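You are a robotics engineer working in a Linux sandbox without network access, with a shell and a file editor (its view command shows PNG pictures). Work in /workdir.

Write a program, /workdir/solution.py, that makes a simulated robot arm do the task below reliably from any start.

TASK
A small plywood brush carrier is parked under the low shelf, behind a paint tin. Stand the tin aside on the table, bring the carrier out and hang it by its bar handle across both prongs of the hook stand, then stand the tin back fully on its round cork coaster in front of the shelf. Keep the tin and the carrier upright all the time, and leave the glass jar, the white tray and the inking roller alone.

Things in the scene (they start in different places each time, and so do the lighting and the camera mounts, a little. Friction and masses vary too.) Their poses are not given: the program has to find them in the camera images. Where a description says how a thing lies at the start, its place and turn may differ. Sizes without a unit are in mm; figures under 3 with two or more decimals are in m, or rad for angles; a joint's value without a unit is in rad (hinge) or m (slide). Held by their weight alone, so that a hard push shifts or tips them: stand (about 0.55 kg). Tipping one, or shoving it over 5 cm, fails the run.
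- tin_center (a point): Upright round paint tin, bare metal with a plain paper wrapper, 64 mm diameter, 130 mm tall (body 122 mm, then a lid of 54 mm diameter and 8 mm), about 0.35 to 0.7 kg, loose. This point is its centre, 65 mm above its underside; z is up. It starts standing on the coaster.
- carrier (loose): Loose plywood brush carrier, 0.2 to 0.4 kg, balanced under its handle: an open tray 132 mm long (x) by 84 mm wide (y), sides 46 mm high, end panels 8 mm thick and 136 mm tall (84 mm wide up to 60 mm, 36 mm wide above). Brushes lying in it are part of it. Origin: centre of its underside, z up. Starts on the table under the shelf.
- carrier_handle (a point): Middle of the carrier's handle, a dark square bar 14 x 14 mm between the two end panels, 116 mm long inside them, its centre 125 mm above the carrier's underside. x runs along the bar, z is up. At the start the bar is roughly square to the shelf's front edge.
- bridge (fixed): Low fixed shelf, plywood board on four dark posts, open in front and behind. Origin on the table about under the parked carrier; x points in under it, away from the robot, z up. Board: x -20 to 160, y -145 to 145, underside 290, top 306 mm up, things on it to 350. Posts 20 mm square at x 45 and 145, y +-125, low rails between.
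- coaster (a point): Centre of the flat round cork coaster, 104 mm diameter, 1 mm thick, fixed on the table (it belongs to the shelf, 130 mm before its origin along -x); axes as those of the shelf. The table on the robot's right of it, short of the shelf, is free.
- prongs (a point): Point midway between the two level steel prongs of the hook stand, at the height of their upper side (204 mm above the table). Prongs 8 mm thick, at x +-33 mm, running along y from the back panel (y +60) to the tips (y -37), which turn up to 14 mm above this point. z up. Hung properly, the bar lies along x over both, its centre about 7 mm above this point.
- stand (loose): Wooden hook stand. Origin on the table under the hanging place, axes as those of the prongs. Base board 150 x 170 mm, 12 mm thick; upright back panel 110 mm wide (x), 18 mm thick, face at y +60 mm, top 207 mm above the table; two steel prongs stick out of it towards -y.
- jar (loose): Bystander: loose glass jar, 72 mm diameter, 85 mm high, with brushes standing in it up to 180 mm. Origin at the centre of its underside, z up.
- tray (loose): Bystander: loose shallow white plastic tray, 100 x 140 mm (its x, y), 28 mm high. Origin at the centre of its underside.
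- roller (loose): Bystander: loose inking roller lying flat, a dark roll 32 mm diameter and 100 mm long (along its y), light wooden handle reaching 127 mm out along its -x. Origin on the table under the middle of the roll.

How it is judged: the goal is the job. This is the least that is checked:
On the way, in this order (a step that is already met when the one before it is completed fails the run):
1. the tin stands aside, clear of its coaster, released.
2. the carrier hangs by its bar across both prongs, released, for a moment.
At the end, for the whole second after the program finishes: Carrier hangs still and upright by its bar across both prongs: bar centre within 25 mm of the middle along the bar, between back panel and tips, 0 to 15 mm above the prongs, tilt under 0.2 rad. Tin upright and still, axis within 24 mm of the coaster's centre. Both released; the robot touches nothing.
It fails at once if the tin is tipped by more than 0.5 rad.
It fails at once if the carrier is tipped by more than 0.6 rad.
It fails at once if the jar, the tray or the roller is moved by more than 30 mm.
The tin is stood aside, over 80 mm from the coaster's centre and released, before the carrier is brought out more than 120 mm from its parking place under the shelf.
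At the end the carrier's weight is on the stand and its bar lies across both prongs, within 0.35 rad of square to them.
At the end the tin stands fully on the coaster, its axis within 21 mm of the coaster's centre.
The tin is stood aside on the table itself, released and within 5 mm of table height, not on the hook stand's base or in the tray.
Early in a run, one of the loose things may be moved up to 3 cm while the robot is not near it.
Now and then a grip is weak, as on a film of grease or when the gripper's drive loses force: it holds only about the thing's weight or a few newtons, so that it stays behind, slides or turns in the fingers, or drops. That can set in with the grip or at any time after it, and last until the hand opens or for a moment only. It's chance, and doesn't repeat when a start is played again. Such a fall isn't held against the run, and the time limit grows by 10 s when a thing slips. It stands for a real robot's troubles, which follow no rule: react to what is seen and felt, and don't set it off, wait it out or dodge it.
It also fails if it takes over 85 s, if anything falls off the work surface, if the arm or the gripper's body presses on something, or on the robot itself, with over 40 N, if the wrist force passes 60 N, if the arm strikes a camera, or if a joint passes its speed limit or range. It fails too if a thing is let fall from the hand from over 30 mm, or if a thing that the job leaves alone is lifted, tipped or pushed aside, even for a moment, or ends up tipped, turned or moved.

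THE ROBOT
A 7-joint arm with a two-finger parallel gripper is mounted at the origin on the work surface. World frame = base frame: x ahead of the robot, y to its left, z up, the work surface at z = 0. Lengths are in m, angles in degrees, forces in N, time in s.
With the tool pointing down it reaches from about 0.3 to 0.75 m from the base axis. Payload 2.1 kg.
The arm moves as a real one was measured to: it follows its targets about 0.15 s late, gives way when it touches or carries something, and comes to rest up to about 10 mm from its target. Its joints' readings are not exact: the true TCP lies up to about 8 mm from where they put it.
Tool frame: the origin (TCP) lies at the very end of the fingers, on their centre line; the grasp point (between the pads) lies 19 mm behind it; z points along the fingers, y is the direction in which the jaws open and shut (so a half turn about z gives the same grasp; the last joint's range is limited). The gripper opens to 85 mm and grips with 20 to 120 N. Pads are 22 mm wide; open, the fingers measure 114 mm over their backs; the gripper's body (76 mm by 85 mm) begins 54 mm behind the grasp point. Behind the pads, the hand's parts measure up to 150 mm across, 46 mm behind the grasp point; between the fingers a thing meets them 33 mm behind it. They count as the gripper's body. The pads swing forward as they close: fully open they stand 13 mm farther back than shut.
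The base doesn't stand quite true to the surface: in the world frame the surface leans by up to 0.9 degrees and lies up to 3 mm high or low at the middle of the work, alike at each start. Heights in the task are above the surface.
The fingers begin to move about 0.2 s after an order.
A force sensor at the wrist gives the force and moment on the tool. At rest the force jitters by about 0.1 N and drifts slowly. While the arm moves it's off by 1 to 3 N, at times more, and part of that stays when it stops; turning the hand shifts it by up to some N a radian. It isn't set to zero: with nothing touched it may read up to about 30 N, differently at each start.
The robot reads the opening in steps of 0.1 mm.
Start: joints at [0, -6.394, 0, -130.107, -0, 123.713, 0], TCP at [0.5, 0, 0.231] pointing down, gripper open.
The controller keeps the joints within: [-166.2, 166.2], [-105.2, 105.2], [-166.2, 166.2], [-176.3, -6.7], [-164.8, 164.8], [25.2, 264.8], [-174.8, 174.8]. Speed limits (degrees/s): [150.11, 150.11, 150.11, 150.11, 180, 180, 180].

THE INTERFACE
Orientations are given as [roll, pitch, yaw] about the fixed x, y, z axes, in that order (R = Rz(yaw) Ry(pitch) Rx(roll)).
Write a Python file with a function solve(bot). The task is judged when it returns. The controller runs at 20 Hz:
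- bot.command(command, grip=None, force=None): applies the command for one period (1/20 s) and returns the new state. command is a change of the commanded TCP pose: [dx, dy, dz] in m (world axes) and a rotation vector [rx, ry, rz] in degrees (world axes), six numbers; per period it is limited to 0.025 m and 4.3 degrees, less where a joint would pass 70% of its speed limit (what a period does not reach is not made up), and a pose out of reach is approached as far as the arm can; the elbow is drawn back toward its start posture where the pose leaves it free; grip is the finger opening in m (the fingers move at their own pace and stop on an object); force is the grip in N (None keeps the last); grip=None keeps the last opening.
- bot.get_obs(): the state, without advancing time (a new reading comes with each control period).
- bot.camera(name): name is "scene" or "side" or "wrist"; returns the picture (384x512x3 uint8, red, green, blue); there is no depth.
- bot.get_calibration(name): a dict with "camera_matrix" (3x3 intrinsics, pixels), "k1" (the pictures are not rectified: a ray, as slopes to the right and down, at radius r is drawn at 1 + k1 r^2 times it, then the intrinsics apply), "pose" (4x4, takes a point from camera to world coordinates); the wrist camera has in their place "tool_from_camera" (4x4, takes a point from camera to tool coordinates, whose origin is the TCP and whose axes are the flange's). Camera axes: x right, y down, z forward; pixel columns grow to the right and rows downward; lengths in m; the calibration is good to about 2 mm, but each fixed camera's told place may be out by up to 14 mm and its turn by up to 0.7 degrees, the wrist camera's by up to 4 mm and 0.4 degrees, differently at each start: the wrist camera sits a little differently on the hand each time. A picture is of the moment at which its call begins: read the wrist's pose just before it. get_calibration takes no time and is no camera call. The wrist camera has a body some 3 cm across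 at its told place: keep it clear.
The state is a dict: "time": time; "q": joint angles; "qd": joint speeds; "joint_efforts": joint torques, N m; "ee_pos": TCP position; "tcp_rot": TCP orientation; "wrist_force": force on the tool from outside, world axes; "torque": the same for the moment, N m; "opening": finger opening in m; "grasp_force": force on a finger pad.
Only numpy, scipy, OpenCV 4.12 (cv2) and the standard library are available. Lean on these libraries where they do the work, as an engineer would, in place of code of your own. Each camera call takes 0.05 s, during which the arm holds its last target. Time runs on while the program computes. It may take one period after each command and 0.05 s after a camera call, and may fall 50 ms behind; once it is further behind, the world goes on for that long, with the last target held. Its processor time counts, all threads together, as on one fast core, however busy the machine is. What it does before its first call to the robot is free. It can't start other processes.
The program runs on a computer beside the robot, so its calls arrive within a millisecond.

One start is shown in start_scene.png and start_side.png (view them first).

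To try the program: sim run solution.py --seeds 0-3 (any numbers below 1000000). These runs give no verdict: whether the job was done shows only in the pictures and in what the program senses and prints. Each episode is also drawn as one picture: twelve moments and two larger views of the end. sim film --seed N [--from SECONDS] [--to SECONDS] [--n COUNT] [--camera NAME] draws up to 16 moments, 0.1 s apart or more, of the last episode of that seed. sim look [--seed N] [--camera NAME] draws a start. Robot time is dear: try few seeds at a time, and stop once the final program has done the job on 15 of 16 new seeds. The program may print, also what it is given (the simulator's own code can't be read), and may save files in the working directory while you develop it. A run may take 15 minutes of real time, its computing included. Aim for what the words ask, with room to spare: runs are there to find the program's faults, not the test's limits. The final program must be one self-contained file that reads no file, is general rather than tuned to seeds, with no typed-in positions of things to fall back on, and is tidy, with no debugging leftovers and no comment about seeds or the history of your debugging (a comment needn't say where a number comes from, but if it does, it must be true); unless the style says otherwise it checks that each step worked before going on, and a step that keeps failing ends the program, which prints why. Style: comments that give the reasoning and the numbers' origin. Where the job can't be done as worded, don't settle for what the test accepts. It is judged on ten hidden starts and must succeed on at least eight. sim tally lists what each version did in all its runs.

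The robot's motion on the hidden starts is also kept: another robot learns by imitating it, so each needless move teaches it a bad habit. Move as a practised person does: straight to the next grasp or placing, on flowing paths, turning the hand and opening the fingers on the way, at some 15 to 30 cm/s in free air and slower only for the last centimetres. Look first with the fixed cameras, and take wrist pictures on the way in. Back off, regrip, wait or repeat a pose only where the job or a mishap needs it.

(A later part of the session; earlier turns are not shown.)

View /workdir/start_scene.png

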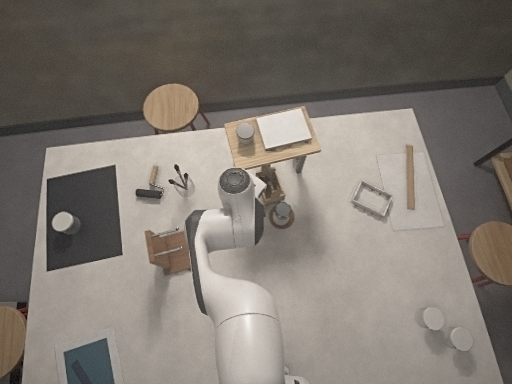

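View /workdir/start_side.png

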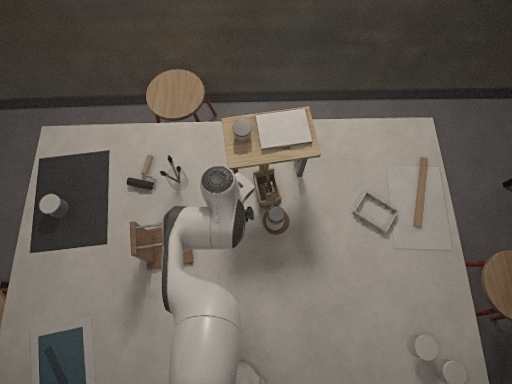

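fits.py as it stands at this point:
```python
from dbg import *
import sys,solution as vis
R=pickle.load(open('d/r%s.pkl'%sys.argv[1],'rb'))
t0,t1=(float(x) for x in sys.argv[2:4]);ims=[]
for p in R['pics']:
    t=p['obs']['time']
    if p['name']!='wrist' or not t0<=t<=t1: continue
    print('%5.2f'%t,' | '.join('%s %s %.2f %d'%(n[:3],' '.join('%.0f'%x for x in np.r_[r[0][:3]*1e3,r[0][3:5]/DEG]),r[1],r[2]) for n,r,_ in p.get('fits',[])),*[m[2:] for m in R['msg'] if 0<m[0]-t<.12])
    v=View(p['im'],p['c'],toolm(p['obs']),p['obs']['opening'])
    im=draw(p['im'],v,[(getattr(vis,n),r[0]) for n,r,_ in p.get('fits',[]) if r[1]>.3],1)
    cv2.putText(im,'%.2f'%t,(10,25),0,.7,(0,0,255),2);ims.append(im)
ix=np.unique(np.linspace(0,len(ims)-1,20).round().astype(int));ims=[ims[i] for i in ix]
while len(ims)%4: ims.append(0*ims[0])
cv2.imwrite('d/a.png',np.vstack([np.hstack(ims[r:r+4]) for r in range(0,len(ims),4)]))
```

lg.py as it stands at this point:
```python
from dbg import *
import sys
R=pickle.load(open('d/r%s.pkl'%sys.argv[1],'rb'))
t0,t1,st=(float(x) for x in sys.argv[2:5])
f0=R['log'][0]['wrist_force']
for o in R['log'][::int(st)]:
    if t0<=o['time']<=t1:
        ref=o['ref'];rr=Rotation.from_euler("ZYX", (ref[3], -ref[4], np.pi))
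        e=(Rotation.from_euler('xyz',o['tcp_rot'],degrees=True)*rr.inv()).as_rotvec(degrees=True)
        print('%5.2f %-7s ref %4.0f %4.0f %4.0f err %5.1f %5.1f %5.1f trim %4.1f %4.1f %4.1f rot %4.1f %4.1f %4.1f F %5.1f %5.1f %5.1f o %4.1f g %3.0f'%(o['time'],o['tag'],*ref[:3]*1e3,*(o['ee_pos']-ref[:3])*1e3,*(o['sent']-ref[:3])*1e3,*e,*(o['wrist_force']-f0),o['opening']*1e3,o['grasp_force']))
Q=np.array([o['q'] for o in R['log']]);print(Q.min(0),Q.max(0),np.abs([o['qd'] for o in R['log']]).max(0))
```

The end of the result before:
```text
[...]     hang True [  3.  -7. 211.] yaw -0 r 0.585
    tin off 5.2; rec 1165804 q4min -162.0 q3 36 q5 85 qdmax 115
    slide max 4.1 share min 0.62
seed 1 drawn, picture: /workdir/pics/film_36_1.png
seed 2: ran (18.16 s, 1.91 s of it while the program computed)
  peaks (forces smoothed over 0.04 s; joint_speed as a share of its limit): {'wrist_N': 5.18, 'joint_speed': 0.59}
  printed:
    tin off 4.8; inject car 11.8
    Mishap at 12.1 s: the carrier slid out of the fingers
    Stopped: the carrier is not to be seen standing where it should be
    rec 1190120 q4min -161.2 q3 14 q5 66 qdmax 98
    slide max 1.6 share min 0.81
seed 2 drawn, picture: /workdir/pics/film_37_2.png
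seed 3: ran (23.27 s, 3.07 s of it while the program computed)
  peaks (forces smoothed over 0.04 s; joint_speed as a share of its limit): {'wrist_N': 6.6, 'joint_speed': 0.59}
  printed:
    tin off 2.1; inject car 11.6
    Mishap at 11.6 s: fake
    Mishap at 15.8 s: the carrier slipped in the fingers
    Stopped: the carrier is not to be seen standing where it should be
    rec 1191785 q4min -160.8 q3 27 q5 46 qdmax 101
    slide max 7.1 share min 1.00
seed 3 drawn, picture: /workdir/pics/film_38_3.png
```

```bash
cd /workdir; python3 fits.py 1190120 11.5 19 | cut -c1-200; cp d/a.png d/b.png;  python3 fits.py 1191785 11.3 22 | cut -c1-200; python3 lg.py 1191785 11.5 19 3
```

View /workdir/d/b.png

View /workdir/d/a.png

```text
11.63 CAR 545 181 106 8 -0 0.92 33 | STA 510 381 11 15 -1 0.93 28 ('in 0.9 1.04',)
11.88 CAR 538 230 119 12 -0 0.86 35 | STA 513 386 8 15 0 0.84 30 ('in 0.7 0.97',)
12.53 CAR 534 261 7 13 3 0.30 18 | CAR 537 242 11 17 1 0.51 15
12.78 CAR 533 259 9 13 3 0.38 21 | CAR 539 239 12 30 -0 0.43 20
13.03 CAR 532 258 13 14 0 0.40 20 | CAR 536 240 13 28 -0 0.39 18
13.27 CAR 540 263 8 13 -1 0.35 25 | CAR 547 250 7 25 1 0.36 28
13.52 CAR 532 261 13 12 -0 0.35 27 | CAR 563 253 10 19 2 0.32 23
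13.77 CAR 536 262 12 13 -1 0.34 24 | CAR 548 243 10 18 1 0.38 26
14.02 CAR 536 262 12 14 -1 0.33 21 | CAR 534 253 14 18 -0 0.45 27
14.27 CAR 536 263 12 13 -1 0.36 26 | CAR 548 242 11 18 1 0.38 28
14.53 CAR 536 263 12 13 -1 0.34 23 | CAR 541 255 11 18 0 0.36 25
14.78 CAR 529 260 16 13 0 0.32 24 | CAR 561 253 6 20 1 0.38 28
15.04 CAR 531 260 14 13 -0 0.33 23 | CAR 560 253 6 19 2 0.38 28
15.29 CAR 534 262 14 13 -1 0.33 24 | CAR 542 255 11 18 -0 0.34 25
15.54 CAR 536 263 10 13 -0 0.32 21 | CAR 542 256 10 18 -0 0.32 25
15.80 CAR 529 261 16 13 0 0.36 28 | CAR 542 256 11 18 0 0.38 22
16.06 CAR 534 262 14 13 -1 0.34 25 | CAR 541 255 12 18 0 0.35 27
16.31 CAR 533 261 13 13 -0 0.33 21 | CAR 539 261 12 14 -1 0.36 25
16.56 CAR 536 262 11 13 -0 0.32 20 | CAR 536 260 14 14 -1 0.38 26
11.38 CAR 562 52 88 12 -1 0.79 32 | STA 530 274 5 21 -0 0.86 22 ('in 0.7 1.05',)
11.63 
11.88 
12.38 CAR 559 141 6 16 1 0.39 25 | CAR 573 134 2 26 -0 0.42 23
12.63 CAR 559 140 5 16 1 0.43 28 | CAR 546 130 8 29 -0 0.54 22
12.88 CAR 560 140 2 18 1 0.39 27 | CAR 548 129 8 29 -0 0.60 26
13.12 CAR 549 127 8 29 -0 0.47 27 | CAR 553 129 7 30 0 0.44 29
13.37 CAR 550 128 9 29 -1 0.47 31 | CAR 542 150 8 11 0 0.49 29
13.62 CAR 549 129 8 30 -1 0.47 27 | CAR 546 126 11 32 -0 0.48 31
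13.87 CAR 548 130 10 29 -1 0.47 30 | CAR 555 134 11 29 1 0.50 27
14.97 CAR 546 129 11 31 0 0.34 10 | CAR 561 144 7 30 -0 0.46 16 | CAR 544 130 7 29 -0 0.36 15 | CAR 545 130 6 29 -0 0.29 18
15.79 CAR 543 132 19 30 -1 0.41 10 | CAR 547 133 13 30 -1 0.25 10 ('in 7.1 1.13',)
17.04 CAR 534 129 10 30 1 0.43 14 | CAR 553 140 8 31 0 0.39 17
17.30 CAR 534 129 7 30 2 0.39 14 | CAR 554 141 7 31 -1 0.37 18
17.55 CAR 534 129 11 30 1 0.45 19 | CAR 556 143 7 34 0 0.39 23
17.80 CAR 536 130 10 30 -0 0.42 17 | CAR 549 139 8 31 -1 0.37 20
18.07 CAR 543 135 7 29 -2 0.53 22 | CAR 550 123 8 30 0 0.46 21
18.32 CAR 542 133 9 30 -1 0.49 26 | CAR 542 133 9 30 -1 0.49 26
18.57 CAR 538 129 11 30 -1 0.40 23 | CAR 543 133 9 30 -2 0.38 29
18.82 CAR 542 132 9 29 -1 0.42 25 | CAR 546 135 7 29 -0 0.43 26
19.07 CAR 540 131 9 30 -1 0.43 27 | CAR 550 122 8 29 -1 0.40 22
19.34 CAR 539 131 10 30 -0 0.39 21 | CAR 549 121 8 29 -1 0.42 26
19.59 CAR 541 132 9 30 -1 0.42 26 | CAR 541 132 9 30 -1 0.42 26
19.84 CAR 541 132 9 30 -1 0.42 26 | CAR 541 132 9 30 -1 0.42 26
20.10 CAR 540 132 8 30 -1 0.39 26 | CAR 545 135 7 30 0 0.40 25
20.35 CAR 541 132 8 30 -1 0.42 28 | CAR 550 122 8 29 -1 0.42 19
20.60 CAR 541 132 8 30 -1 0.44 28 | CAR 555 140 2 30 -0 0.36 24
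20.86 CAR 541 132 9 30 -1 0.40 22 | CAR 541 132 9 30 -1 0.40 22
21.12 CAR 542 132 9 30 -1 0.44 25 | CAR 542 135 8 30 -1 0.35 26
21.37 CAR 537 129 10 30 -0 0.43 29 | CAR 537 129 10 30 -0 0.43 29
21.62 CAR 542 132 9 30 -1 0.44 27 | CAR 543 135 8 30 -1 0.36 29
11.53         ref  576  109  218 err  -5.4 -25.7  -8.2 trim -2.6 -8.9  4.9 rot -0.5 -0.1 -1.5 F  -0.9   0.7  -2.5 o 12.6 g  69
11.73         ref  576  138  224 err  -4.5 -16.0  -5.7 trim -0.7 -7.8  5.3 rot -0.6 -0.0 -0.9 F   0.5   1.2  -3.2 o 12.6 g  69
11.88         ref  576  138  215 err  -3.0   4.0   8.5 trim  0.4 -9.7  2.3 rot -0.3  0.1 -0.1 F   0.9   1.7  -1.6 o 12.6 g  69
12.08         ref  576  138  208 err  -4.2  -1.4   8.0 trim  0.4 -9.7  4.8 rot -0.5  0.8 -1.2 F  -0.3  -0.3  -2.5 o 12.6 g  68
12.23         ref  576  138  208 err  -5.1  -3.6   1.0 trim  0.4 -9.7  4.8 rot -0.8  1.4 -1.4 F  -0.2  -0.2  -0.2 o 25.9 g   0
12.38         ref  576  138  208 err  -4.5  -2.7   1.7 trim  0.4 -9.7  4.8 rot -0.8  1.3 -1.3 F  -0.2   0.2   0.2 o 47.3 g   0
12.58         ref  572  137  205 err   0.1  -2.4   5.3 trim  2.3 -8.5  4.0 rot -0.8  1.3 -1.2 F  -0.2   0.0  -0.1 o 48.0 g   0
12.88         ref  551  135  188 err  12.2   0.9  12.7 trim  1.9 -8.0  2.2 rot -0.6  1.2 -0.5 F   0.4   0.2   0.4 o 48.0 g   0
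13.32         ref  548  135  180 err   0.7  -1.4   7.6 trim  6.5 -8.0  5.2 rot -0.3  0.7 -1.5 F  -0.4  -0.3   0.3 o 48.0 g   0
13.62         ref  550  136  161 err  -2.8  -4.8  17.5 trim  6.3 -6.7  1.7 rot -0.6  0.7 -4.2 F  -0.3  -0.8  -0.2 o 48.0 g   0
14.07         ref  554  137  134 err  -2.3  -2.0  12.6 trim  6.7 -5.7  5.1 rot -0.9  0.6 -3.2 F  -1.1  -0.2   0.1 o 48.0 g   0
14.22         ref  555  138  125 err  -1.8  -1.1  14.4 trim  6.1 -5.1  7.0 rot -1.0  0.5 -3.1 F  -0.2  -0.2   0.4 o 48.0 g   0
14.38         ref  555  138  124 err  -0.8  -0.7   7.7 trim  6.4 -5.1  5.6 rot -0.9  0.4 -1.5 F  -0.0   0.1   0.2 o 48.0 g   0
14.53         ref  555  138  124 err   0.9  -0.8   3.2 trim  6.2 -4.7  4.4 rot -0.6  0.1 -0.6 F  -0.1   0.2  -0.2 o 48.0 g   0
14.68         ref  555  138  124 err   1.5   0.4   2.1 trim  5.7 -4.7  3.8 rot -0.4 -0.1 -0.2 F  -0.3  -0.1  -0.1 o 42.2 g   0
14.82         ref  555  138  124 err   2.1  -0.1   2.9 trim  5.4 -4.9  3.4 rot -0.4 -0.3 -0.2 F   0.2  -1.3   1.4 o 19.7 g   1
14.97         ref  555  138  124 err   2.6  -0.3   4.3 trim  5.4 -4.9  3.4 rot -0.3 -0.6 -0.0 F  -0.5  -0.5   2.1 o 13.4 g  68
15.29         ref  555  138  126 err   2.6  -0.1   2.2 trim  4.2 -4.7  4.2 rot -0.3 -0.7  0.0 F  -0.5  -0.4   1.4 o 13.4 g  68
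15.44         ref  555  138  136 err   2.1   0.3  -7.2 trim  3.5 -4.8  2.4 rot -0.3 -0.7  0.3 F  -0.1  -0.3  -0.3 o 13.3 g  68
15.59         ref  555  138  142 err   1.6   1.7 -11.5 trim  2.9 -5.1  2.6 rot -0.2 -0.9  0.8 F  -0.3   0.1  -3.3 o 13.3 g  68
15.74         ref  555  138  142 err   2.1   2.1  -7.2 trim  2.4 -5.9  4.5 rot  0.2 -1.1  1.0 F   0.2   0.0  -2.8 o 13.3 g  68
15.94         ref  555  138  141 err   3.4   2.1  -0.7 trim  1.4 -6.7  5.7 rot  0.6 -1.5  0.8 F  -0.1  -0.1  -2.6 o 13.3 g  68
16.09         ref  555  138  138 err   3.4   2.0   3.4 trim  0.2 -7.4  5.6 rot  0.6 -1.2  0.7 F  -0.4   0.0  -2.8 o 13.3 g  68
16.24         ref  555  138  131 err   1.7   1.6   7.9 trim -0.7 -8.1  5.8 rot  0.4 -0.8  0.7 F   0.3  -0.1  -2.2 o 13.3 g  68
16.39         ref  555  138  123 err  -2.3   1.7  11.3 trim -0.4 -8.6  5.7 rot  0.3 -0.1  0.7 F  -0.6  -0.2  -2.3 o 13.3 g  68
16.54         ref  555  138  118 err  -4.7   0.4  11.9 trim  1.1 -9.1  4.4 rot  0.4  0.5  0.4 F  -0.4   0.0  -2.1 o 13.3 g  68
16.69         ref  555  138  117 err  -3.6  -2.5   9.9 trim  1.7 -9.1  3.9 rot  0.4  0.7 -0.2 F  -1.8  -0.3   4.7 o 13.3 g  76
16.84         ref  555  138  117 err  -3.3  -2.7   9.5 trim  1.7 -9.1  3.9 rot  0.4  0.6 -0.3 F   0.7   0.1  -0.2 o 19.3 g   0
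16.99         ref  555  138  117 err  -4.3  -3.2   5.8 trim  1.7 -9.1  3.9 rot  0.2  0.9 -0.2 F  -0.2  -0.0   0.1 o 41.5 g   0
17.30         ref  555  138  118 err  -4.2  -3.3   3.3 trim  3.1 -8.0  2.9 rot  0.1  0.9 -0.2 F  -0.1   0.0   0.2 o 48.0 g   0
17.75         ref  555  138  152 err   3.7   0.6 -19.7 trim  4.2 -6.9  1.0 rot -0.0 -0.5  0.2 F   0.6  -0.1   0.5 o 48.0 g   0
18.07         ref  545  133  182 err  19.8   7.3 -13.4 trim -1.4 -9.2 -1.2 rot  0.7 -2.0  0.1 F   0.3  -0.4   0.1 o 48.0 g   0
18.52         ref  526  125  186 err   6.0   2.6  -8.3 trim -0.8 -9.3 -5.5 rot  0.2 -0.3  0.3 F  -0.3  -0.5   0.4 o 48.0 g   0
18.82         ref  526  125  186 err   2.9   2.7  -5.4 trim  0.3 -9.6 -2.1 rot  0.3 -0.3  0.2 F  -0.1   0.0  -0.0 o 48.0 g   0
[ -44.2299  -10.5248  -10.3928 -160.7796  -46.1075  123.7073   -1.2374] [   0.0008   28.0047   26.8796 -130.1273    0.0025  229.0225   16.6965] [ 25.9741  51.9886  26.7659  48.4383  74.7081 100.7039  35.1352]
```

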